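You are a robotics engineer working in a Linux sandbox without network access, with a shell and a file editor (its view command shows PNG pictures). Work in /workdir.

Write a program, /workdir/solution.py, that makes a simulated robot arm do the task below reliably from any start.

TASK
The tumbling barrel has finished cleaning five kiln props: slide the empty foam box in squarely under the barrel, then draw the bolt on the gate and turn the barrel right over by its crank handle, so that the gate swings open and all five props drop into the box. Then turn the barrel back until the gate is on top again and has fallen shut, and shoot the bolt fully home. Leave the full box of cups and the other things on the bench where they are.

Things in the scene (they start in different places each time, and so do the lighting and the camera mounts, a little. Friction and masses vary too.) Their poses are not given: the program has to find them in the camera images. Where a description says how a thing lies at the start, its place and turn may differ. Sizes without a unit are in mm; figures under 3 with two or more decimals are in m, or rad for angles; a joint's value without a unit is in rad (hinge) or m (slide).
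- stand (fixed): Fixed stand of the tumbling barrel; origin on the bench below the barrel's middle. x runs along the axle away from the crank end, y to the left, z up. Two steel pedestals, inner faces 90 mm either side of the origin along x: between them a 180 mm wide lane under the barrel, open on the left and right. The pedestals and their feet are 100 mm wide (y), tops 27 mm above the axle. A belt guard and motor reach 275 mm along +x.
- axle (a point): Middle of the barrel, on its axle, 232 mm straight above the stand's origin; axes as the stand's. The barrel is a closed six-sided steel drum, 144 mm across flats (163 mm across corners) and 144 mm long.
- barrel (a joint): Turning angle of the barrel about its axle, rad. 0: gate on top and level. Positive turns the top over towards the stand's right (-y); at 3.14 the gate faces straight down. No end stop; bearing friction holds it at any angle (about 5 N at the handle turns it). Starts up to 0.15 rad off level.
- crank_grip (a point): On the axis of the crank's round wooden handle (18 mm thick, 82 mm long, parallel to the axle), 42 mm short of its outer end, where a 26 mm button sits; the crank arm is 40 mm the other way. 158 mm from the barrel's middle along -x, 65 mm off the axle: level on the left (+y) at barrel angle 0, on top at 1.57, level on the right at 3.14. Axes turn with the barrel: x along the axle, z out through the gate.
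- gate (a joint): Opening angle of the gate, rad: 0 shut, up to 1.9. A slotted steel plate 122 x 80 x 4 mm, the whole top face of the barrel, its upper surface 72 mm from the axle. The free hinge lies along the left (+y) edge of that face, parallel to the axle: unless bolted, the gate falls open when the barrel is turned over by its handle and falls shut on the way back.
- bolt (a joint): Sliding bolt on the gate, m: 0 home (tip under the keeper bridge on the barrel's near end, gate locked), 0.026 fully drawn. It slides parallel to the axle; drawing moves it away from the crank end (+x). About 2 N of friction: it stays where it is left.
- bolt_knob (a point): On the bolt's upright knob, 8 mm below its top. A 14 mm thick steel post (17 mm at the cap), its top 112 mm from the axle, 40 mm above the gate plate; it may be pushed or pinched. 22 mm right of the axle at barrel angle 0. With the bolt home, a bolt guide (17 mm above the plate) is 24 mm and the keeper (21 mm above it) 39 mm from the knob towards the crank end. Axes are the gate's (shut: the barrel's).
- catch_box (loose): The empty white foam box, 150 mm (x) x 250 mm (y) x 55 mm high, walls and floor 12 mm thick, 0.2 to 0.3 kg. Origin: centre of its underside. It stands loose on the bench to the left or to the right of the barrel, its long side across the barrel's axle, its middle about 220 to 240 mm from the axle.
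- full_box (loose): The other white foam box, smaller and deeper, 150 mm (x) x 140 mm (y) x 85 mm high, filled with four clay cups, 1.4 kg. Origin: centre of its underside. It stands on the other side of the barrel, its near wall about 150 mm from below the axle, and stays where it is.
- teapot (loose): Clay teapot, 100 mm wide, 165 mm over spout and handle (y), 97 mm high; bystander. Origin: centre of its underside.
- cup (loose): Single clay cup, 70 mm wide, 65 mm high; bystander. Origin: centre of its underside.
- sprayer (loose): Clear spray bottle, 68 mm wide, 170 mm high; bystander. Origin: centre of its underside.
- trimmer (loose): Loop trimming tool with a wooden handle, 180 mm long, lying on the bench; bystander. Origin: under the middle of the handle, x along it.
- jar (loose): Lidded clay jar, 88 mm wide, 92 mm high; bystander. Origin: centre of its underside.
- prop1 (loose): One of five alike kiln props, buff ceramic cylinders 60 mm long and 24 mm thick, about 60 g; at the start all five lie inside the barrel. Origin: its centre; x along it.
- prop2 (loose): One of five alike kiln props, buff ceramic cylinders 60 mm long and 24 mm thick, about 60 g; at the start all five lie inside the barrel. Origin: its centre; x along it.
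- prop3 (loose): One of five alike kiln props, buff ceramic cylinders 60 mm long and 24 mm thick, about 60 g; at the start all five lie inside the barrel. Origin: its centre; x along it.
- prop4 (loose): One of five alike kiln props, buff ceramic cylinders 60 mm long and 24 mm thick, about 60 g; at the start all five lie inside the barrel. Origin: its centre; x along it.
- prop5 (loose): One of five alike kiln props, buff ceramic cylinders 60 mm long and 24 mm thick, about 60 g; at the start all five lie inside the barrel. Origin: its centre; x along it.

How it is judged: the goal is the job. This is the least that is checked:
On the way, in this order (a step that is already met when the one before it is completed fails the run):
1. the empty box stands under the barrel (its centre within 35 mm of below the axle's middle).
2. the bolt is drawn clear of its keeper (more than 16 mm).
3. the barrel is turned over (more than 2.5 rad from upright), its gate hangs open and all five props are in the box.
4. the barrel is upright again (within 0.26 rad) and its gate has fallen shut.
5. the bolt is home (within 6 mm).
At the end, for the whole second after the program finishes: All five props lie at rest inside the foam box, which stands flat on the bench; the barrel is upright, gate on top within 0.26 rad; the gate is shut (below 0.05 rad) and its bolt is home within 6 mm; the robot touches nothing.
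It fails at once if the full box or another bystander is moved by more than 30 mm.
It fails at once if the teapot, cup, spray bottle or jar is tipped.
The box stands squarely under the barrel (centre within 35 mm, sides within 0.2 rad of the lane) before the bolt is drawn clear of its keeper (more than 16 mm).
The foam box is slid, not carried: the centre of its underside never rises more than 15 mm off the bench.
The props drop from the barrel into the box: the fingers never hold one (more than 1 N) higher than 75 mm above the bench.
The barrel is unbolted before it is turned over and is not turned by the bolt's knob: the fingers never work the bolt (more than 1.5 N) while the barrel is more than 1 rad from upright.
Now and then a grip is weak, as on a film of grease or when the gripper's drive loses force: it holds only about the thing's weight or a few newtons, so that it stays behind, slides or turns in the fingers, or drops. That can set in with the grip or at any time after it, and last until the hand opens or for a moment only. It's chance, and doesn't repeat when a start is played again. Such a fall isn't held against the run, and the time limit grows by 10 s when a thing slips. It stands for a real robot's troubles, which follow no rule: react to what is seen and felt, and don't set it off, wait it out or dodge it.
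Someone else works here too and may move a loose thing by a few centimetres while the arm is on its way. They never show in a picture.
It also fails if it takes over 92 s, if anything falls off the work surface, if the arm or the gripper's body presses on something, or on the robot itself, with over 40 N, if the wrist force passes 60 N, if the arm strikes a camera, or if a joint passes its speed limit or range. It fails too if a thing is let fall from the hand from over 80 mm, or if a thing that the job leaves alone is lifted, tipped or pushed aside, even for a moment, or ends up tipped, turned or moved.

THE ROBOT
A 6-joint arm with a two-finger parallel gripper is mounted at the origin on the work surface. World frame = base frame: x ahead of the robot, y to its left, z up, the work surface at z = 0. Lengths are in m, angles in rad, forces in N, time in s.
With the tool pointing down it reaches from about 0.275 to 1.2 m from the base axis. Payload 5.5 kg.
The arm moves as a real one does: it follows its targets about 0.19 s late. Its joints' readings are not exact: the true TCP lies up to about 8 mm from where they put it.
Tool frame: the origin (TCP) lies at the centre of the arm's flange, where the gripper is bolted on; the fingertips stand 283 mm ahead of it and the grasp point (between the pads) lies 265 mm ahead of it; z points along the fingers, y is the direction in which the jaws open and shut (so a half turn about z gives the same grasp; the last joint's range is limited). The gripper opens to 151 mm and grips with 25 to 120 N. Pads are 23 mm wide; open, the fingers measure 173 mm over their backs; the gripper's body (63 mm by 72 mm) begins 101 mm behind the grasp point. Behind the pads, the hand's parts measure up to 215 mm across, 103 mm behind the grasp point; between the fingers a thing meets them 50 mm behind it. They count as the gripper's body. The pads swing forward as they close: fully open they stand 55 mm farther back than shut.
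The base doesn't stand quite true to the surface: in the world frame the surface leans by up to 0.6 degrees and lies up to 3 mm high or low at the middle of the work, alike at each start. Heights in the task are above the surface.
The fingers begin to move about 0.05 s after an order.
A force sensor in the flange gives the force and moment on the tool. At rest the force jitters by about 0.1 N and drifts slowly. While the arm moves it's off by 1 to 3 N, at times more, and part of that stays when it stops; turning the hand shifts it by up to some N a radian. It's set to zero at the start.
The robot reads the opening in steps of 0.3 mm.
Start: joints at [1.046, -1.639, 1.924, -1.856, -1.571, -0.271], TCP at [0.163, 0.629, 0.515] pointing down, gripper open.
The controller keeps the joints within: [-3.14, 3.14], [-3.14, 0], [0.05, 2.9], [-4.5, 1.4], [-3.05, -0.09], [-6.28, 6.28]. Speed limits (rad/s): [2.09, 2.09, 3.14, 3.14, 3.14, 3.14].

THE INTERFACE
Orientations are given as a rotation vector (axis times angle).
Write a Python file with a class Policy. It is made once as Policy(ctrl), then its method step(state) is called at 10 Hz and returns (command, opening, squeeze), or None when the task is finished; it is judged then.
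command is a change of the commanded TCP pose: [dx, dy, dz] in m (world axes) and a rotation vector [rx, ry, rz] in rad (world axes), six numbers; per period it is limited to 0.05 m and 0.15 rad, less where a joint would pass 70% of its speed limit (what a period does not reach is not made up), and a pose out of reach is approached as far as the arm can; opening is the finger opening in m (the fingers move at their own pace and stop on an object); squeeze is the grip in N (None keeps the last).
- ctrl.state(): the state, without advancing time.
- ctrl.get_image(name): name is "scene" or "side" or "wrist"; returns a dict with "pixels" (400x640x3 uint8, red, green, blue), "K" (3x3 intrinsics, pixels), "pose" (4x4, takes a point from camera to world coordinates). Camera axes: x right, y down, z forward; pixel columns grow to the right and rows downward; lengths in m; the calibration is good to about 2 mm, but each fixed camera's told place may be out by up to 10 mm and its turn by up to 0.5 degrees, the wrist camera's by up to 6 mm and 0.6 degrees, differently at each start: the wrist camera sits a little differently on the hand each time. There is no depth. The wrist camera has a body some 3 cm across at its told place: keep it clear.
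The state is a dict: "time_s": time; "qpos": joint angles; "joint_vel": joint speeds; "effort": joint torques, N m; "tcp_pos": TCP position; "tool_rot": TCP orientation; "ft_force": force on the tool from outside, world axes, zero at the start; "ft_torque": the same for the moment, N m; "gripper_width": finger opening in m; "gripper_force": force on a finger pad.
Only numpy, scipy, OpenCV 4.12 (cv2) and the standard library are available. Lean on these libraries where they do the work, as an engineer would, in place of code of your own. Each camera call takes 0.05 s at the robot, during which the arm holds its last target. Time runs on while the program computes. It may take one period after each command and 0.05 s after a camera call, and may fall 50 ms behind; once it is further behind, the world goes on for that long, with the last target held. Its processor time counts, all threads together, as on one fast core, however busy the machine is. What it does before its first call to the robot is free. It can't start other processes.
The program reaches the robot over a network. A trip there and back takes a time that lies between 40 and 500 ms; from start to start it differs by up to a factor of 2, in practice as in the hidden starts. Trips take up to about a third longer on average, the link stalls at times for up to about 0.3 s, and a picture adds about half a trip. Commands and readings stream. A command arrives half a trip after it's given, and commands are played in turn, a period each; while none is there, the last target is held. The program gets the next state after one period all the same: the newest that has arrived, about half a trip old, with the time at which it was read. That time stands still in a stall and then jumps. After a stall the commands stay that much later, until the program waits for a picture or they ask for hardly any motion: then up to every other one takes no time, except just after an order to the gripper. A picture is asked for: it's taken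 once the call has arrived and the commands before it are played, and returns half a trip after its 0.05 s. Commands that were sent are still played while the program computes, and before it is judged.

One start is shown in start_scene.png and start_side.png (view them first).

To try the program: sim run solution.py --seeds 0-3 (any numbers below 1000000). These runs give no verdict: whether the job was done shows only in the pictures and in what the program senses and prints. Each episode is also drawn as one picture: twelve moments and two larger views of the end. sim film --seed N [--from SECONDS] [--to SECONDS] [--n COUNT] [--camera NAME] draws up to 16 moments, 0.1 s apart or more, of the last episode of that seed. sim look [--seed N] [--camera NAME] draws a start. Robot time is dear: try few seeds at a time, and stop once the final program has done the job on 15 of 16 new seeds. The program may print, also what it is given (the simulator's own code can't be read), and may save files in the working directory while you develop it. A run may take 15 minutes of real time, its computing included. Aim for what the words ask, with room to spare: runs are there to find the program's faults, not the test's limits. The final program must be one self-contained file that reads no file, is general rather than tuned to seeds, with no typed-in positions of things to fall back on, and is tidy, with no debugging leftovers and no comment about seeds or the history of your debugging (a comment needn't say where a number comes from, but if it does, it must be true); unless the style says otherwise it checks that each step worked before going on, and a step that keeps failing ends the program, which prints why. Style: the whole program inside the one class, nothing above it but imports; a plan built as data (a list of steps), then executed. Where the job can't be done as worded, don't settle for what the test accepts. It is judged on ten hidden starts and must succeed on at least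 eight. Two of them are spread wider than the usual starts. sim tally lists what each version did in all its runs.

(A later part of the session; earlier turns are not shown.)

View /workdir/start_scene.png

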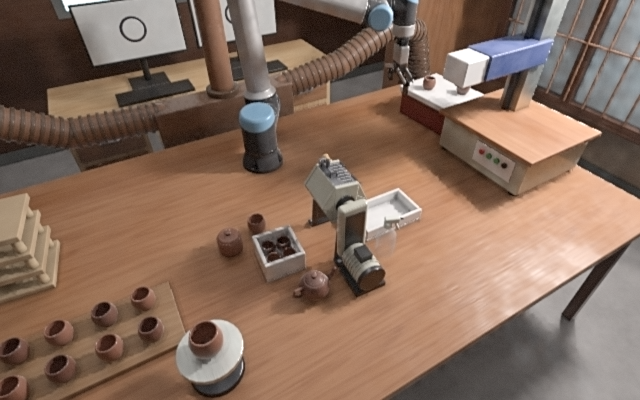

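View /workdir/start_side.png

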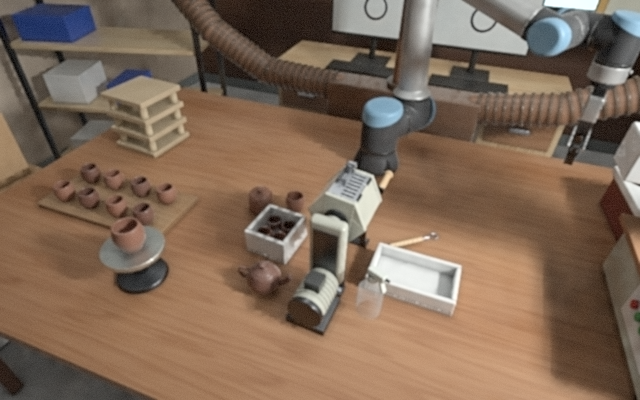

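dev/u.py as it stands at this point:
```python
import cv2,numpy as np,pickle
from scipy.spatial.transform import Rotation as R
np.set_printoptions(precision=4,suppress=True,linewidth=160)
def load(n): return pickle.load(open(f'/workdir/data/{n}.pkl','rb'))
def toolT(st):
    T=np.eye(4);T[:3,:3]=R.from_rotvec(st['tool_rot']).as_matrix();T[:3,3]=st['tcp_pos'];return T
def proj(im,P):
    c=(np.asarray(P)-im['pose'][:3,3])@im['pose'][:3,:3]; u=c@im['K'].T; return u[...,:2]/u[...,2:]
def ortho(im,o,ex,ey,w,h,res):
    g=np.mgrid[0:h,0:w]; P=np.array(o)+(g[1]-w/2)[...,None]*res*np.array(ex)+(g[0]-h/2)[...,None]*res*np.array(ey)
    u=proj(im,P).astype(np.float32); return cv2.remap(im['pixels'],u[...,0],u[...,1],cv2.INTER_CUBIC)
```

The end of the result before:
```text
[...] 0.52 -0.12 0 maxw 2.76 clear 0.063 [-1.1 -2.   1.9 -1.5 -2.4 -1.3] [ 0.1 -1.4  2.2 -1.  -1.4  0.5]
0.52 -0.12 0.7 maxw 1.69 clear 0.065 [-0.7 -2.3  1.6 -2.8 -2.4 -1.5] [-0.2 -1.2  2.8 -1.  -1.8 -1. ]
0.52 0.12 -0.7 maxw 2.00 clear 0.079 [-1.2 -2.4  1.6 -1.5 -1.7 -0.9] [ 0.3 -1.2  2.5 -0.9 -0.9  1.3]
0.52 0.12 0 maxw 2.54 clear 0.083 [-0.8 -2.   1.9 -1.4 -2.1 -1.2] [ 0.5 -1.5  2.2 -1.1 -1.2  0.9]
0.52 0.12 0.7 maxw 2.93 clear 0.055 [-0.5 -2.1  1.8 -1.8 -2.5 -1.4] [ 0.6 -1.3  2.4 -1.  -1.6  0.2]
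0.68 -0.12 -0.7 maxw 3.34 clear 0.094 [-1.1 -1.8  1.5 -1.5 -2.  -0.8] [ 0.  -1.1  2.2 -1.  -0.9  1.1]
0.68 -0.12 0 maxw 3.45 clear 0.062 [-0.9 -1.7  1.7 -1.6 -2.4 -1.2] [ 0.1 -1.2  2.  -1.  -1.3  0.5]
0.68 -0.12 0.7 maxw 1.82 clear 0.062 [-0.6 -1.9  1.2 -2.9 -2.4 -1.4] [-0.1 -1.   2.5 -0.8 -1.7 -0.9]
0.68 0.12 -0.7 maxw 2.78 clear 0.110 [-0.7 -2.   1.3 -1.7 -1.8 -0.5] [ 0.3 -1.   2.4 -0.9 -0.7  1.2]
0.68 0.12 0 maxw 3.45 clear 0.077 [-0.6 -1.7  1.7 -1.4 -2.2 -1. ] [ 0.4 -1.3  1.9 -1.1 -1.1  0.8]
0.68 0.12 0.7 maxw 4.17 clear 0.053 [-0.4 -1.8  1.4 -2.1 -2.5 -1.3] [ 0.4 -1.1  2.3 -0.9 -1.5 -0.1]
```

```bash
cd /workdir; cat > solution.py <<'E'
import cv2
import numpy as np
from scipy.ndimage import map_coordinates
from scipy.optimize import least_squares
from scipy.spatial.transform import Rotation, Slerp


class Policy:
    """Empties the tumbling barrel into the foam box, then shuts and bolts it.

    The plan is a list of steps, each an action and a check. Both are generators that yield one
    command per period. Things are found by fitting edge models to wrist camera pictures.
    Unless a name says otherwise, points are in the stand's frame, in metres.
    """

    class StepFailed(Exception):
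        """An action or a check did not work; the message says why."""

    PERIOD = 0.1
    ATTEMPTS = 3

    # Hand.
    TIP = 0.283                     # flange to the shut fingertips
    LINK = 0.0793                   # radius on which the pads swing
    OPEN_TIP = 0.224                # flange to the fully open fingertips, as the camera sees them
    GAP = 0.034                     # opening to reach round a wall, the knob or the handle
    SQUEEZE = 25.0

    # Stand and barrel. Barrel coordinates start on the axle, with z out through the gate.
    AXLE = 0.232
    GATE = 0.072
    CORNER = 0.0815
    HALF_LENGTH = 0.072
    SLOT_X = 0.016 * np.arange(-3, 4)
    SLOT_Y = (-0.0065, 0.027)
    SLOT_HALF = 0.0035
    KNOB = np.array([-0.027, -0.022, 0.112])        # top of the knob with the bolt home
    BOLT_TRAVEL = 0.026
    HANDLE_X = -0.158
    CRANK = 0.065
    CLEAR = 0.372                   # fingertip height that clears everything on the bench

    # Foam box.
    BOX_HALF = np.array([0.075, 0.125])
    BOX_HEIGHT = 0.055
    WALL = 0.012
    PROPS = 5

    BRIGHT, WARM = 0, 1             # picture planes in which edges are sought

    def __init__(self, ctrl):
        self.ctrl = ctrl
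        self.state = ctrl.state()
        self.tip, self.rot = self._measured_pose()      # commanded pose, world frame
        self.opening = self.state["gripper_width"]
        self.camera_shift = np.zeros(3)                 # true minus told place, tool frame
        self.stand = None                               # x, y, z, yaw in the world
        self.box = None                                 # x, y, z, yaw in the stand's frame
        self.side = 1.0                                 # +1: the box comes in from the left
        self.angle = 0.0                                # barrel
        self.bolt = 0.0
        self.plan = [
            ("calibrate the wrist camera", self._calibrate_camera, None),
            ("find the barrel and the box", self._survey, self._look_at_barrel),
            ("slide the box under the barrel", self._slide_box, self._check_box),
            ("draw the bolt", self._draw_bolt, self._check_bolt_drawn),
            ("turn the barrel over and back", self._tip_out, self._check_props),
            ("shoot the bolt", self._shoot_bolt, self._check_bolt_home),
        ]
        self.commands = self._execute()

    def step(self, state):
        self.state = state
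        command = next(self.commands, None)
        return None if command is None else (command, self.opening, self.SQUEEZE)

    def _execute(self):
        for name, action, check in self.plan:
            for attempt in range(1, self.ATTEMPTS + 1):
                try:
                    yield from action()
                    if check:
                        yield from check()
                    break
                except self.StepFailed as why:
                    print(f"{name}, attempt {attempt}: {why}")
                    yield from self._let_go()
            else:
                print(f"Stopped: could not {name}.")
                return
        print("Done: the props are in the box and the barrel is shut and bolted.")

    # ---------------------------------------------------------------- steps

    def _calibrate_camera(self):
        yield from self._wait(0.1)
        self.camera_shift = self._fit_fingers(self._picture())

    def _survey(self):
        """Look down on the bench from high up, moving on until barrel and box are seen."""
        down = Rotation.from_rotvec([np.pi, 0, 0])
        for reach in (0.68, 0.56, 0.82):
            yield from self._move((np.array([reach, -0.02, 0.56]), down), 0.42)
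            view = yield from self._look()
            try:
                self._find_stand(view)
                self._find_box(view)
            except self.StepFailed as why:
                print(f"survey: {why}")
                continue
            self.side = np.sign(self.box[1])
            return
        raise self.StepFailed("the barrel and the box were not both seen")

    def _slide_box(self):
        """Pinch the outer end wall, line the box up with the lane and slide it in."""
        mouth, handover = 0.195, 0.035
        self.opening = self.GAP
        lean = 0.0 if self.side * self.box[1] > handover else 0.25
        for _ in range(4):
            expected = self.box.copy()
            yield from self._travel(self._wall_pose(self.box, 0.022, lean))
            self._find_box((yield from self._look()))
            if np.abs((self.box - expected) * [1, 1, 0, 0.12]).max() < 0.012:
                break
        else:
            raise self.StepFailed("the box does not stay where it was seen")
        yield from self._move(self._wall_pose(self.box, 0.018, lean), 0.1)
        yield from self._move(self._wall_pose(self.box, -0.026, lean), 0.06, guard=15)

        if not lean:
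            yield from self._pinch(self.WALL, "the box wall")
            distance = self.side * self.box[1]
            lined_up = np.array([0, self.side * (mouth if distance > mouth - 0.025 else distance),
                                 self.box[2], 0])
            yield from self._move(self._wall_pose(lined_up, -0.026), 0.07, 0.3, guard=20)
            self.box = lined_up.copy()
            self._find_box((yield from self._look()))
            nose = self.box[0] + self.side * self.BOX_HALF[1] * self.box[3]
            if abs(nose) > 0.008 or abs(self.box[3]) > 0.05:
                raise self.StepFailed("the box slipped and is not in line with the lane")
            self.box = lined_up
            self.box[1] = self.side * handover
            yield from self._move(self._wall_pose(self.box, -0.026), 0.09, guard=20)
            yield from self._open(self.GAP)

        # Upright, the hand would touch the barrel: lean it out and push with the outer finger.
        yield from self._move(self._wall_pose(self.box, -0.026, 0.25), 0.1, 0.5)
        self.box[1] = -self.side * (self.GAP - self.WALL) / 2
        yield from self._move(self._wall_pose(self.box, -0.026, 0.25), 0.06, guard=20)
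        self.box[1] = 0.0
        yield from self._move(self._wall_pose(self.box, -0.026, 0.25), 0.06)
        yield from self._back_off(0.06)

    def _check_box(self):
        yield from self._look_into_box(self.side)
        if np.hypot(*self.box[:2]) > 0.018 or abs(self.box[3]) > 0.12:
            raise self.StepFailed("the box is not squarely under the barrel")

    def _draw_bolt(self):
        yield from self._work_bolt(self.BOLT_TRAVEL - 0.001)

    def _check_bolt_drawn(self):
        yield from self._look_at_barrel()
        if self.bolt < 0.020:
            raise self.StepFailed(f"the bolt is drawn by only {self.bolt * 1000:.0f} mm")

    def _tip_out(self):
        """Turn the barrel over, rock it to free the last props and turn it back."""
        yield from self._take_handle()
        yield from self._crank(1.9, 0.8)
        yield from self._crank(np.pi + 0.15, 0.45)
        yield from self._crank(np.pi - 0.25, 0.6)
        yield from self._crank(np.pi, 0.6)
        yield from self._feel_handle()
        yield from self._crank(0.0, 0.75)
        yield from self._feel_handle()
        yield from self._release_handle()

    def _check_props(self):
        view = yield from self._look_into_box(1.0)

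    def _shoot_bolt(self):
        yield from self._work_bolt(-0.0005)

    def _check_bolt_home(self):
        yield from self._look_at_barrel()
        if self.bolt > 0.003:
            raise self.StepFailed(f"the bolt is {self.bolt * 1000:.0f} mm short of home")

    # ---------------------------------------------------------------- skills

    def _look_at_barrel(self):
        self.opening = self.GAP
        yield from self._travel(self._pose([-0.052, -0.047, self.CLEAR]))
        view = yield from self._look()
        self._fit_barrel(view)
        self._find_bolt(view)

    def _look_into_box(self, side):
        """Look in under the barrel from one side, from where the whole box is in sight."""
        eye = np.array([0.05, side * 0.36, 0.43])
        _, rot = self._pose(eye, roll=-side * 0.72)
        tip = self._to_world(eye) + rot.apply([-0.097, 0.025, self.TIP - 0.059])
        yield from self._move((tip, rot), 0.3)
        view = yield from self._look()
        self._find_box(view)
        return view

    def _work_bolt(self, goal):
        yield from self._look_at_barrel()
        yield from self._move(self._knob_pose(self.bolt, 0.014), 0.15)
        yield from self._move(self._knob_pose(self.bolt, -0.018), 0.06, guard=15)
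        yield from self._pinch(0.016, "the bolt's knob")
        yield from self._move(self._knob_pose(goal, -0.018), 0.025)
        yield from self._wait(0.3)
        yield from self._open(self.GAP)
        yield from self._back_off(0.035)

    def _take_handle(self):
        self.opening = self.GAP
        yield from self._travel(self._handle_pose(self.angle, 0.05))
        yield from self._move(self._handle_pose(self.angle), 0.08, guard=15)
        yield from self._feel_handle()

    def _feel_handle(self):
        """Close on the handle to prove it is there, then leave it just room to spin."""
        yield from self._pinch(0.018, "the crank handle")
        yield from self._open(0.022)

    def _crank(self, goal, rate):
        start = self.angle
        yield from self._follow(lambda u: self._handle_pose(start + u * (goal - start)),
                                abs(goal - start) / rate, guard=35)
        self.angle = goal

    def _release_handle(self):
        yield from self._open(self.GAP)
        yield from self._back_off(0.05)

    def _let_go(self):
        if self.stand is not None and self.tip[2] < self.stand[2] + self.CLEAR - 0.005:
            yield from self._open(self.GAP)
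            yield from self._back_off(0.06)

    # ---------------------------------------------------------------- poses

    @staticmethod
    def _place(pose, points):
        """Points given in a frame with the pose (x, y, z, yaw), in its parent frame."""
        c, s = np.cos(pose[3]), np.sin(pose[3])
        return np.asarray(points) @ np.array([[c, s, 0], [-s, c, 0], [0, 0, 1]]) + pose[:3]

    def _to_world(self, points):
        return self._place(self.stand, points)

    def _on_barrel(self, angle, points):
        c, s = np.cos(angle), np.sin(angle)
        return np.asarray(points) @ np.array([[1, 0, 0], [0, c, s], [0, -s, c]]) + [0, 0, self.AXLE]

    def _pose(self, point, roll=0.0, pitch=0.0, yaw=0.0):
        """World pose with the fingertips at a point: fingers down, jaws across the axle."""
        rot = Rotation.from_euler("ZXY", [self.stand[3] + yaw, roll, pitch])
        return self._to_world(point), rot * Rotation.from_rotvec([np.pi, 0, 0])

    def _wall_pose(self, box, height, lean=0.0):
        """Astride the box's outer end wall, with the fingertips at a height above the rim."""
        wall = [0, self.side * (self.BOX_HALF[1] - self.WALL / 2), self.BOX_HEIGHT + height]
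        return self._pose(self._place(box, wall), roll=-self.side * lean, yaw=box[3])

    def _knob_pose(self, bolt, height):
        """Astride the knob, a little towards the crank so as to miss both bolt guides."""
        knob = self.KNOB + [bolt - 0.002, 0, height]
        return self._pose(self._on_barrel(self.angle, knob), roll=self.angle)

    def _handle_pose(self, angle, standoff=-0.02):
        """Astride the handle.

        The hand leans round with the crank, so that a pad always faces the way the handle must
        go, and it is pitched to keep the wrist away from the robot's base.
        """
        handle = self._on_barrel(angle, [self.HANDLE_X, self.CRANK, 0])
        tip, rot = self._pose(handle, roll=0.62 * (angle - np.pi / 2), pitch=0.35)
        return tip - rot.apply([0, 0, standoff]), rot

    # ---------------------------------------------------------------- motion

    def _measured_pose(self):
        rot = Rotation.from_rotvec(self.state["tool_rot"])
        return self.state["tcp_pos"] + rot.apply([0, 0, self.TIP]), rot

    def _flange(self, tip, rot):
        return tip - rot.apply([0, 0, self.TIP])

    def _command(self, tip, rot):
        shift = self._flange(tip, rot) - self._flange(self.tip, self.rot)
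        turn = (rot * self.rot.inv()).as_rotvec()
        self.tip, self.rot = tip, rot
        return np.r_[shift, turn]

    def _wait(self, seconds):
        for _ in range(round(seconds / self.PERIOD)):
            yield np.zeros(6)

    def _follow(self, path, cruise, guard=None):
        """Follow path(0..1), which takes `cruise` seconds at full speed, with soft ends.

        If the force changes by more than `guard`, return to where that was felt and fail.
        """
        ramp = min(0.4, np.sqrt(0.4 * cruise)) + 1e-6
        count = int(np.ceil((max(cruise, ramp) + ramp) / self.PERIOD))
        times = (np.arange(count) + 0.5) * self.PERIOD
        speeds = np.minimum(np.minimum(times, times[::-1]), ramp)
        rest = self.state["ft_force"]
        for u in np.cumsum(speeds) / speeds.sum():
            felt = np.linalg.norm(self.state["ft_force"] - rest)
            if guard and felt > guard:
                yield from self._move(self._measured_pose(), 0.3)
                raise self.StepFailed(f"the hand met a resistance of {felt:.0f} N")
            yield self._command(*path(min(u, 1.0)))

    def _move(self, pose, speed, turn_rate=0.8, guard=None):
        start, (tip, rot) = self.tip, pose
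        turn = Slerp([0, 1], Rotation.concatenate([self.rot, rot]))
        length = max(np.linalg.norm(tip - start),
                     np.linalg.norm(self._flange(tip, rot) - self._flange(start, self.rot)))
        cruise = max(length / speed, (rot * self.rot.inv()).magnitude() / turn_rate)
        if cruise > 1e-3:
            yield from self._follow(lambda u: (start + u * (tip - start), turn(u)), cruise, guard)

    def _travel(self, pose):
        """Go to a pose; unless it is close by, up, across above everything, and down."""
        tip, rot = pose
        if np.linalg.norm((tip - self.tip)[:2]) > 0.06:
            level = self.stand[2] + self.CLEAR
            if self.tip[2] < level - 0.01:
                yield from self._move((np.r_[self.tip[:2], level], self.rot), 0.35)
            yield from self._move((np.r_[tip[:2], max(level, tip[2])], rot), 0.35)
        yield from self._move(pose, 0.3)

    def _back_off(self, distance):
        yield from self._move((self.tip - self.rot.apply([0, 0, distance]), self.rot), 0.15)

    def _pinch(self, thickness, what):
        yield from self._wait(0.2)
        self.opening = 0.0
        for _ in range(20):
            yield from self._wait(self.PERIOD)
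            width = self.state["gripper_width"]
            if width < thickness - 0.006:
                break
            if width < thickness + 0.002 and self.state["gripper_force"] > 1.0:
                return
        raise self.StepFailed(f"the fingers closed to {width * 1000:.0f} mm, not on {what}")

    def _open(self, opening):
        self.opening = opening
        yield from self._wait(0.3)

    def _look(self):
        yield from self._wait(0.3)
        return self._picture()

    # ---------------------------------------------------------------- vision tools

    def _picture(self):
        """A wrist picture as brightness and warmth (red over blue), with the camera's pose."""
        image = self.ctrl.get_image("wrist")
        self.state = self.ctrl.state()
        rgb = cv2.GaussianBlur(image["pixels"].astype(np.float32), (0, 0), 0.8)
        total = rgb.sum(axis=2) + 30
        warmth = (rgb[..., 0] - rgb[..., 2]) / total
        view = {
            "planes": np.stack([np.log(total), 4 * warmth]),
            "K": image["K"],
            "axes": image["pose"][:3, :3],
            "eye": image["pose"][:3, 3] + self.rot.apply(self.camera_shift),
        }
        view["free"] = self._unhidden(view, np.ones(total.shape, np.uint8), self._hand_parts())
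        return view

    def _hand_parts(self):
        """Corner points, in the world, of convex parts that cover the fingers and links."""
        half = min(self.opening, 0.151) / 2 if self.opening else self.WALL / 2
        end = self.TIP - self.LINK + np.sqrt(self.LINK ** 2 - half ** 2)
        finger = [(x, half + y, end + z) for x in (-0.014, 0.014) for y in (-0.002, 0.014)
                  for z in (-0.06, 0.002)]
        links = [(x, y, z) for x in (-0.02, 0.02) for y, z in
                 ((half, end - 0.055), (half + 0.037, end - 0.055), (0, 0.15), (0.045, 0.13))]
        flange = self._flange(self.tip, self.rot)
        return [flange + self.rot.apply(np.array(part) * [1, sign, 1])
                for part in (finger, links) for sign in (-1, 1)]

    def _unhidden(self, view, free, parts):
        free = free.copy()
        for part in parts:
            ahead = part[(part - view["eye"]) @ view["axes"][:, 2] > 0.02]
            if len(ahead) > 2:
                cv2.fillConvexPoly(free, cv2.convexHull(self._project(view, ahead).astype(np.int32)), 0)
        return free

    @staticmethod
    def _project(view, points):
        rays = (points - view["eye"]) @ (view["axes"] @ view["K"].T)
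        return rays[..., :2] / np.maximum(rays[..., 2:], 1e-3)

    def _plan_view(self, view, plane, frame, half_size, step):
        """A picture plane resampled on z = 0 of a frame: rows run along its x, columns along y."""
        xs, ys = (np.arange(-h, h + step / 2, step) for h in half_size)
        grid = np.stack(np.broadcast_arrays(xs[:, None], ys[None, :], 0.0), axis=-1)
        pixels = self._project(view, self._place(frame, grid)).astype(np.float32)
        return cv2.remap(plane, pixels, None, cv2.INTER_LINEAR)

    @staticmethod
    def _edges(lines):
        """Sample lines given as (start, end, direction in which the plane's value rises, plane, count).

        Returns each sample with a neighbour along the line and one across it, and its plane.
        """
        points, planes = [], []
        for start, end, rise, plane, count in lines:
            start, end = np.array(start, float), np.array(end, float)
            on = start + (np.arange(count)[:, None] + 0.5) / count * (end - start)
            points.append(np.stack([on, on + 0.01 * (end - start), on + 0.001 * np.array(rise)]))
            planes += [plane] * count
        return np.concatenate(points, axis=1), np.array(planes)

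    def _slopes(self, view, points, planes, reach):
        """Pixels and normals of edge samples, and the rise across each within `reach` pixels."""
        pixels, along, across = self._project(view, points)
        normals = (along - pixels)[:, ::-1] * [1, -1]
        normals /= np.linalg.norm(normals, axis=1, keepdims=True) + 1e-12
        normals *= np.sign(((across - pixels) * normals).sum(axis=1, keepdims=True))
        probes = pixels[:, None] + np.arange(-reach - 1, reach + 2)[:, None] * normals[:, None]
        u, v = probes[..., 0], probes[..., 1]
        values = map_coordinates(view["planes"], [np.broadcast_to(planes[:, None], u.shape), v, u], order=1)
        seen = map_coordinates(view["free"], [v, u], order=0).all(axis=1)
        return pixels, normals, (values[:, 2:] - values[:, :-2]) * seen[:, None], seen

    def _best(self, view, model, planes, candidates):
        """The candidate parameters whose edges lie on the strongest rises."""
        points = np.concatenate([model(x) for x in candidates], axis=1)
        slopes = self._slopes(view, points, np.tile(planes, len(candidates)), 0)[2]
        scores = np.tanh(slopes / 0.3).reshape(len(candidates), -1).mean(axis=1)
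        return np.array(candidates[scores.argmax()], float), scores.max()

    def _fit(self, view, model, planes, guess, spread, reaches):
        """Pull a model's edges onto the picture's. Returns parameters and the samples that agree."""
        guess, spread = np.array(guess, float), np.array(spread)
        x = guess
        for reach in reaches:
            pixels, normals, slopes, seen = self._slopes(view, model(x), planes, reach + 1)
            peak = slopes[:, 1:-1].argmax(axis=1) + 1
            before, top, after = (slopes[np.arange(len(peak)), peak + k] for k in (-1, 0, 1))
            found = (top > 0.06) & (top >= before) & (top >= after)
            offset = peak - reach - 1 + 0.5 * (after - before) / np.maximum(2 * top - before - after, 1e-6)
            targets = pixels + offset[:, None] * normals

            def misses(x):
                return ((self._project(view, model(x)[0]) - targets) * normals).sum(axis=1)

            x = least_squares(lambda x: np.r_[misses(x)[found], (x - guess) / spread], x, x_scale=spread,
                              loss="cauchy", f_scale=max(0.7, reach / 4), max_nfev=8).x
        return x, found & (np.abs(misses(x)) < 1.5), seen

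    # ---------------------------------------------------------------- finding things

    def _fit_fingers(self, view):
        """How far the camera sits from its told place, from the outline of the open fingertips."""
        lines = []
        for sign in (-1, 1):
            pad, back, x, z = sign * self.opening / 2, sign * (self.opening / 2 + 0.011), 0.0115, self.OPEN_TIP
            lines += [((-x, pad, z), (x, pad, z), (0, -sign, 0), self.BRIGHT, 12),
                      ((-x, pad, z), (-x, pad, z - 0.015), (0, -sign, 0), self.BRIGHT, 6),
                      ((x, pad, z), (x, back - sign * 0.003, z), (0, 0, 1), self.BRIGHT, 8),
                      ((x, back, z - 0.005), (x, back, z - 0.025), (0, sign, 0), self.BRIGHT, 8)]
        points, planes = self._edges(lines)
        view = dict(view, free=np.ones_like(view["free"]))
        flange, axes = self._flange(self.tip, self.rot), self.rot.as_matrix()

        def model(shift):
            return flange + (points - shift) @ axes.T

        across = np.arange(-0.008, 0.0081, 0.001)
        guess, _ = self._best(view, model, planes,
                              [(x, y, z) for x in across for y in across for z in across[2:-2:2]])
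        shift, agree, _ = self._fit(view, model, planes, guess, [0.005] * 3, (2, 2))
        if agree.mean() < 0.4:
            raise self.StepFailed("the fingertips were not recognised")
        return shift

    def _find_stand(self, view):
        """Match the gate's pattern of slots and hinges in a plan view at the gate's height."""
        step, half = 0.002, 0.36
        centre = np.array([self.tip[0] - 0.05, 0, self.AXLE + self.GATE, 0])
        plan = self._plan_view(view, view["planes"][self.BRIGHT], centre, (half, half), step)
        x, y = np.mgrid[-34:35, -22:23] * step
        slots = (np.abs(x[..., None] - self.SLOT_X).min(axis=2) < self.SLOT_HALF) \
            & (y > self.SLOT_Y[0]) & (y < self.SLOT_Y[1])
        hinges = (np.abs(np.abs(x) - 0.040) < 0.015) & (y > 0.036)
        pattern = cv2.GaussianBlur(np.float32(~(slots | hinges)), (0, 0), 0.8)[:, 16:]
        middle = (len(plan) - 1) / 2
        best = (0.0, None)
        for yaw in np.arange(-1.12, 1.13, 0.08):
            turn = cv2.getRotationMatrix2D((middle, middle), -np.degrees(yaw), 1)
            scores = cv2.matchTemplate(cv2.warpAffine(plan, turn, plan.shape), pattern, cv2.TM_CCOEFF_NORMED)
            _, score, _, (column, row) = cv2.minMaxLoc(scores)
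            if score > best[0]:
                offset = [(row + 34 - middle) * step, (column + 6 - middle) * step, 0]
                best = (score, np.r_[self._place(np.r_[centre[:2], 0, yaw], offset), yaw])
        if best[0] < 0.45:
            raise self.StepFailed("the gate was not seen")
        # The gate shifts sideways with the barrel's angle: try angles with the gate held in place.
        gate = best[1]
        self._fit_barrel(view, [np.r_[self._place(gate, [0, self.GATE * np.sin(angle), 0]), gate[3] + yaw, angle]
                                for angle in np.arange(-0.24, 0.25, 0.03) for yaw in (-0.04, -0.02, 0, 0.02, 0.04)])

    def _fit_barrel(self, view, candidates=None):
        """Refine the stand's pose and the barrel's angle on the slots, the drum and the handle."""
        top, (right, left), end = self.GATE, self.SLOT_Y, self.HALF_LENGTH
        lines = []
        for x in self.SLOT_X:
            lines += [((x + sign * self.SLOT_HALF, right + 0.002, top), (x + sign * self.SLOT_HALF, left - 0.002, top),
                       (sign, 0, 0), self.BRIGHT, 4) for sign in (-1, 1)]
            lines += [((x - 0.002, y, top), (x + 0.002, y, top), (0, sign, 0), self.BRIGHT, 2)
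                      for y, sign in ((right, -1), (left, 1))]
        on_gate = sum(line[-1] for line in lines)
        for sign in (-1, 1):
            corner, shoulder = sign * self.CORNER, sign * self.CORNER / 2
            lines += [((-0.058, corner, 0), (0.058, corner, 0), (0, sign, 0), self.WARM, 20),
                      ((sign * end, -0.01, top), (sign * end, 0.038, top), (-sign, 0, 0), self.BRIGHT, 8),
                      ((-end, shoulder, top), (-end, corner, 0), (-1, 0, 0), self.WARM, 8)]
        drum, drum_planes = self._edges(lines)
        handle, handle_planes = self._edges(
            [((-0.190, sign * 0.009, 0), (-0.126, sign * 0.009, 0), (0, -sign, 0), self.BRIGHT, 14) for sign in (-1, 1)])
        planes = np.r_[drum_planes, handle_planes]

        def model(x):
            grip = self._on_barrel(x[4], [0, self.CRANK, 0])
            return self._place(x, np.concatenate([self._on_barrel(x[4], drum), handle + grip], axis=1))

        if candidates is None:
            shifts = np.arange(-0.006, 0.0061, 0.002)
            candidates = [np.r_[self._to_world([dx, dy, 0]), self.stand[3], self.angle + turn]
                          for dx in shifts for dy in shifts for turn in np.arange(-0.2, 0.21, 0.04)]
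        guess, _ = self._best(view, model, planes, candidates)
        x, agree, seen = self._fit(view, model, planes, guess, [0.01, 0.01, 0.01, 0.05, 0.1], (4, 3, 2, 2))
        if agree[:on_gate].mean() < 0.55:
            raise self.StepFailed("the gate is not seen shut on top of the barrel")
        self.stand, self.angle = x[:4], x[4]

    def _find_bolt(self, view):
        """Find the round dark cap of the knob along the bolt's travel."""
        turns = np.linspace(0, 2 * np.pi, 33)
        ring = np.c_[np.cos(turns), np.sin(turns), 0 * turns]
        points, planes = self._edges([(0.0085 * a, 0.0085 * b, a + b, self.BRIGHT, 1)
                                      for a, b in zip(ring, ring[1:])])

        def model(x):
            return self._to_world(self._on_barrel(self.angle, points + self.KNOB + [x[0], x[1], 0]))

        found, score = self._best(view, model, planes, [(x, y) for x in np.arange(-0.004, 0.0301, 0.0005)
                                                        for y in np.arange(-0.003, 0.0031, 0.0005)])
        if score < 0.2:
            raise self.StepFailed("the bolt's knob was not seen")
        self.bolt = found[0]

    def _find_box(self, view):
        """Match a white rectangle in a plan view of the lane, then fit the box's outline."""
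        turns = np.linspace(0, 2 * np.pi, 12, endpoint=False)
        drum = [(x, 0.088 * np.cos(t), self.AXLE + 0.088 * np.sin(t)) for x in (-0.076, 0.076) for t in turns]
        pedestals = [[(sign * x, y, z) for x in (0.09, 0.15) for y in (-0.05, 0.05) for z in (0, 0.27)]
                     for sign in (-1, 1)]
        view = dict(view, free=self._unhidden(view, view["free"], [self._to_world(p) for p in [drum] + pedestals]))
        bright, warm = view["planes"]
        white = (warm < 0.5 * np.percentile(warm[view["free"] > 0], 75)) & (bright > np.median(bright) - 0.5)
        votes = (2 * np.float32(white) - 1) * view["free"]

        step, half = 0.005, (0.28, 0.56)
        plan = self._plan_view(view, votes, self.stand + [0, 0, 0.045, 0], half, step)
        grid = np.stack([*np.mgrid[-34:35, -34:35] * step, np.zeros((69, 69))], axis=-1)
        best = (0.0, None)
        for yaw in np.arange(-0.6, 0.61, 0.05):
            outside = (np.abs(self._place(np.array([0, 0, 0, -yaw]), grid)[..., :2]) - self.BOX_HALF).max(axis=2)
            pattern = np.float32(np.where(outside < 0, 1, np.where(outside < 0.02, -0.5, 0)))
            scores = cv2.matchTemplate(plan, pattern, cv2.TM_CCORR) / (outside < 0).sum()
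            _, score, _, (column, row) = cv2.minMaxLoc(scores)
            if score > best[0]:
                best = (score, [(row + 34) * step - half[0], (column + 34) * step - half[1], 0, yaw])
        if best[0] < 0.3:
            raise self.StepFailed("the empty box was not seen")

        # Against the bench a wall shows its foot if it faces the camera, otherwise its rim.
        guess, lines = np.array(best[1]), []
        for out, count in (((1, 0, 0), 30), ((-1, 0, 0), 30), ((0, 1, 0), 24), ((0, -1, 0), 24)):
            middle = np.r_[self.BOX_HALF, 0] * out
            along = 0.95 * np.r_[self.BOX_HALF, 0] * (1 - np.abs(out))
            wall, beyond = self._to_world(self._place(guess, [middle, middle + out]))
            middle[2] = 0 if (view["eye"] - wall) @ (beyond - wall) > 0 else self.BOX_HEIGHT
            lines.append((middle - along, middle + along, out, self.WARM, count))
        points, planes = self._edges(lines)
        box, agree, seen = self._fit(view, lambda x: self._to_world(self._place(x, points)), planes,
                                     guess, [0.02, 0.02, 0.002, 0.1], (12, 8, 4, 2))
        if agree.sum() < 20:
            raise self.StepFailed("the outline of the box was not made out")
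        self.box = box
E
cat > dev/off.py <<'E'
import sys; sys.path.insert(0,'/workdir'); sys.path.insert(0,'/workdir/dev')
from u import *
import time
from solution import Policy
class C:
    def __init__(s,im): s.im=im
    def state(s): return s.im['st']
    def get_image(s,n): return s.im
class P(Policy):
    def use(s,im):
        s.ctrl.im=im; s.state=im['st']; s.tip,s.rot=s._measured_pose(); s.opening=im.get('opening',im['st']['gripper_width'])
        s.draw=cv2.resize(im['pixels'],None,fx=2,fy=2,interpolation=cv2.INTER_CUBIC); return s._picture()
    def _fit(s,view,model,planes,guess,*a,**k):
        r=super()._fit(view,model,planes,guess,*a,**k); x,ag,seen=r[:3]
        s.info='guess %s agree %d/%d/%d'%(np.array(guess),ag.sum(),seen.sum(),len(ag))
        for p,g,e in zip(s._project(view,model(x)[0]),ag,seen):
            if np.abs(p).max()<2000: cv2.circle(s.draw,tuple(int(v) for v in (p*2+0.5)*8),10,(0,255,0) if g else (255,0,0) if e else (0,0,255),-1,8,3)
        return r
    def _best(s,view,model,planes,c):
        r=super()._best(view,model,planes,c); s.score=r[1]; s.bestx=r[0]
        if len(r[0])==2:
            for p in s._project(view,model(r[0])[0]): cv2.circle(s.draw,tuple(int(v) for v in (p*2+0.5)*8),6,(255,255,0),-1,8,3)
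        return r
def mont(ims,n,f,sc=1):
    while len(ims)%n: ims.append(ims[0]*0)
    a=np.vstack([np.hstack(ims[i:i+n]) for i in range(0,len(ims),n)])[...,::-1]
    cv2.imwrite(f,cv2.resize(a,None,fx=sc,fy=sc,interpolation=cv2.INTER_AREA))
E
cat > dev/t1.py <<'E'
from off import *
w=load('p0')['wrist']; st=dict(tcp_pos=np.array([0.1632,0.6292,0.5152]),tool_rot=np.array([2.4847,1.9224,0]),gripper_width=0.1508)
S=[];ims=[]
for s in range(24):
    im=dict(w,pixels=cv2.imread(f'/workdir/data/w{s}.png')[...,::-1].copy(),st=st)
    p=P(C(im)); t=time.time()
    try: sh=p._fit_fingers(p.use(im)); S.append(sh)
    except Exception as e: print(e); sh=np.zeros(3)
    print(s,sh*1000,p.info,round(p.score,2),round(time.time()-t,2)); ims.append(np.hstack([p.draw[450:630,340:470],p.draw[450:630,990:1120]]))
print(np.mean(S,0)*1000,np.std(S,0)*1000); mont(ims,6,'/workdir/data/a.png')
ims=[]
for n,k in [('p1_0',0),('p1_1',2)]:
    d=load(n); p=P(C(d[0])); p.camera_shift=S[k]
    for i in (0,3):
        v=p.use(d[i]); t=time.time()
        for f in ([p._find_stand] if i==0 else [p._fit_barrel])+[p._find_bolt,p._find_box]:
            try: f(v)
            except p.StepFailed as e: print(e)
            print(f.__name__,p.info,p.score,p.bestx,round(time.time()-t,2))
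        print(p.stand,p.angle,p.bolt,p.box); ims.append(p.draw)
mont(ims,2,'/workdir/data/b.png',0.75)
E
cd dev; python3 t1.py
```

View /workdir/data/a.png

View /workdir/data/b.png

```text
0 [ 3.6334 -0.1528 -0.0443] guess [0.003 0.    0.   ] agree 45/68/68 0.57 0.56
1 [ 1.0433  5.5071 -0.3466] guess [0.001 0.006 0.   ] agree 46/68/68 0.58 0.22
2 [ 3.8312 -0.1777 -1.8187] guess [ 0.004  0.    -0.002] agree 46/68/68 0.59 0.21
3 [-0.5959  1.0139  0.6698] guess [0.    0.001 0.   ] agree 41/68/68 0.52 0.2
4 [ 0.3451  0.8405 -6.5042] guess [ 0.     0.001 -0.006] agree 47/68/68 0.52 0.17
5 [-4.324  -0.0694 -4.1134] guess [-0.004  0.    -0.004] agree 44/68/68 0.57 0.15
6 [-0.6908 -0.5604  2.7688] guess [ 0.    -0.001  0.002] agree 46/68/68 0.57 0.13
7 [ 0.2894  2.6626 -0.0323] guess [0.    0.003 0.   ] agree 40/68/68 0.51 0.12
8 [ 1.1665  2.7855 -0.1948] guess [0.001 0.003 0.   ] agree 42/68/68 0.6 0.11
9 [-1.1171 -0.9332  0.0045] guess [-0.001 -0.001  0.   ] agree 50/68/68 0.64 0.15
10 [ 5.1642  5.0297 -4.5803] guess [ 0.005  0.005 -0.006] agree 40/68/68 0.55 0.12
11 [ 4.2727 -1.1527 -2.7942] guess [ 0.005 -0.001 -0.004] agree 52/68/68 0.72 0.12
12 [-2.5233  1.9257  1.7114] guess [-0.002  0.002  0.002] agree 51/68/68 0.76 0.13
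13 [-0.8362 -1.9995  0.9615] guess [ 0.    -0.002  0.   ] agree 46/68/68 0.66 0.13
14 [ 2.0538  0.4018 -0.7436] guess [ 0.003  0.    -0.002] agree 51/68/68 0.55 0.13
15 [-1.6141  7.0655  2.248 ] guess [-0.001  0.007  0.002] agree 47/68/68 0.65 0.2
16 [2.212  2.251  2.2246] guess [0.003 0.002 0.002] agree 49/68/68 0.63 0.12
17 [-4.1618  1.8227  1.6965] guess [-0.004  0.002  0.002] agree 44/68/68 0.63 0.09
18 [2.1755 0.587  3.1911] guess [0.003 0.001 0.002] agree 47/68/68 0.61 0.09
19 [ 0.4687  4.087  -1.4171] guess [ 0.001  0.004 -0.002] agree 38/68/68 0.52 0.09
20 [1.1583 0.9509 0.7605] guess [0.001 0.001 0.   ] agree 41/68/68 0.54 0.09
21 [-2.8572  0.3583  0.0657] guess [-0.003  0.     0.   ] agree 46/68/68 0.55 0.11
22 [ 1.7925  0.2021 -3.2996] guess [ 0.002  0.    -0.004] agree 45/68/68 0.63 0.14
23 [0.6412 0.2376 3.4267] guess [0.001 0.    0.004] agree 48/68/68 0.66 0.11
[ 0.4803  1.3618 -0.2567] [2.457  2.1855 2.5059]
the gate is not seen shut on top of the barrel
_find_stand guess [ 0.8812  0.0454  0.     -1.16   -0.21  ] agree 0/27/184 -0.0032176366 [ 0.8812  0.0454  0.     -1.16   -0.21  ] 0.08
Traceback (most recent call last):
  File "/workdir/dev/t1.py", line 17, in <module>
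    try: f(v)
         ~^^^
  File "/workdir/solution.py", line 562, in _find_bolt
    found, score = self._best(view, model, planes, [(x, y) for x in np.arange(-0.004, 0.0301, 0.0005)
                   ~~~~~~~~~~^^^^^^^^^^^^^^^^^^^^^^^^^^^^^^^^^^^^^^^^^^^^^^^^^^^^^^^^^^^^^^^^^^^^^^^^
  File "/workdir/dev/off.py", line 20, in _best
    r=super()._best(view,model,planes,c); s.score=r[1]; s.bestx=r[0]
  File "/workdir/solution.py", line 442, in _best
    points = np.concatenate([model(x) for x in candidates], axis=1)
                             ~~~~~^^^
  File "/workdir/solution.py", line 560, in model
    return self._to_world(self._on_barrel(self.angle, points + self.KNOB + [x[0], x[1], 0]))
           ~~~~~~~~~~~~~~^^^^^^^^^^^^^^^^^^^^^^^^^^^^^^^^^^^^^^^^^^^^^^^^^^^^^^^^^^^^^^^^^^^
  File "/workdir/solution.py", line 255, in _to_world
    return self._place(self.stand, points)
           ~~~~~~~~~~~^^^^^^^^^^^^^^^^^^^^
  File "/workdir/solution.py", line 251, in _place
    c, s = np.cos(pose[3]), np.sin(pose[3])
                  ~~~~^^^
TypeError: 'NoneType' object is not subscriptable
```

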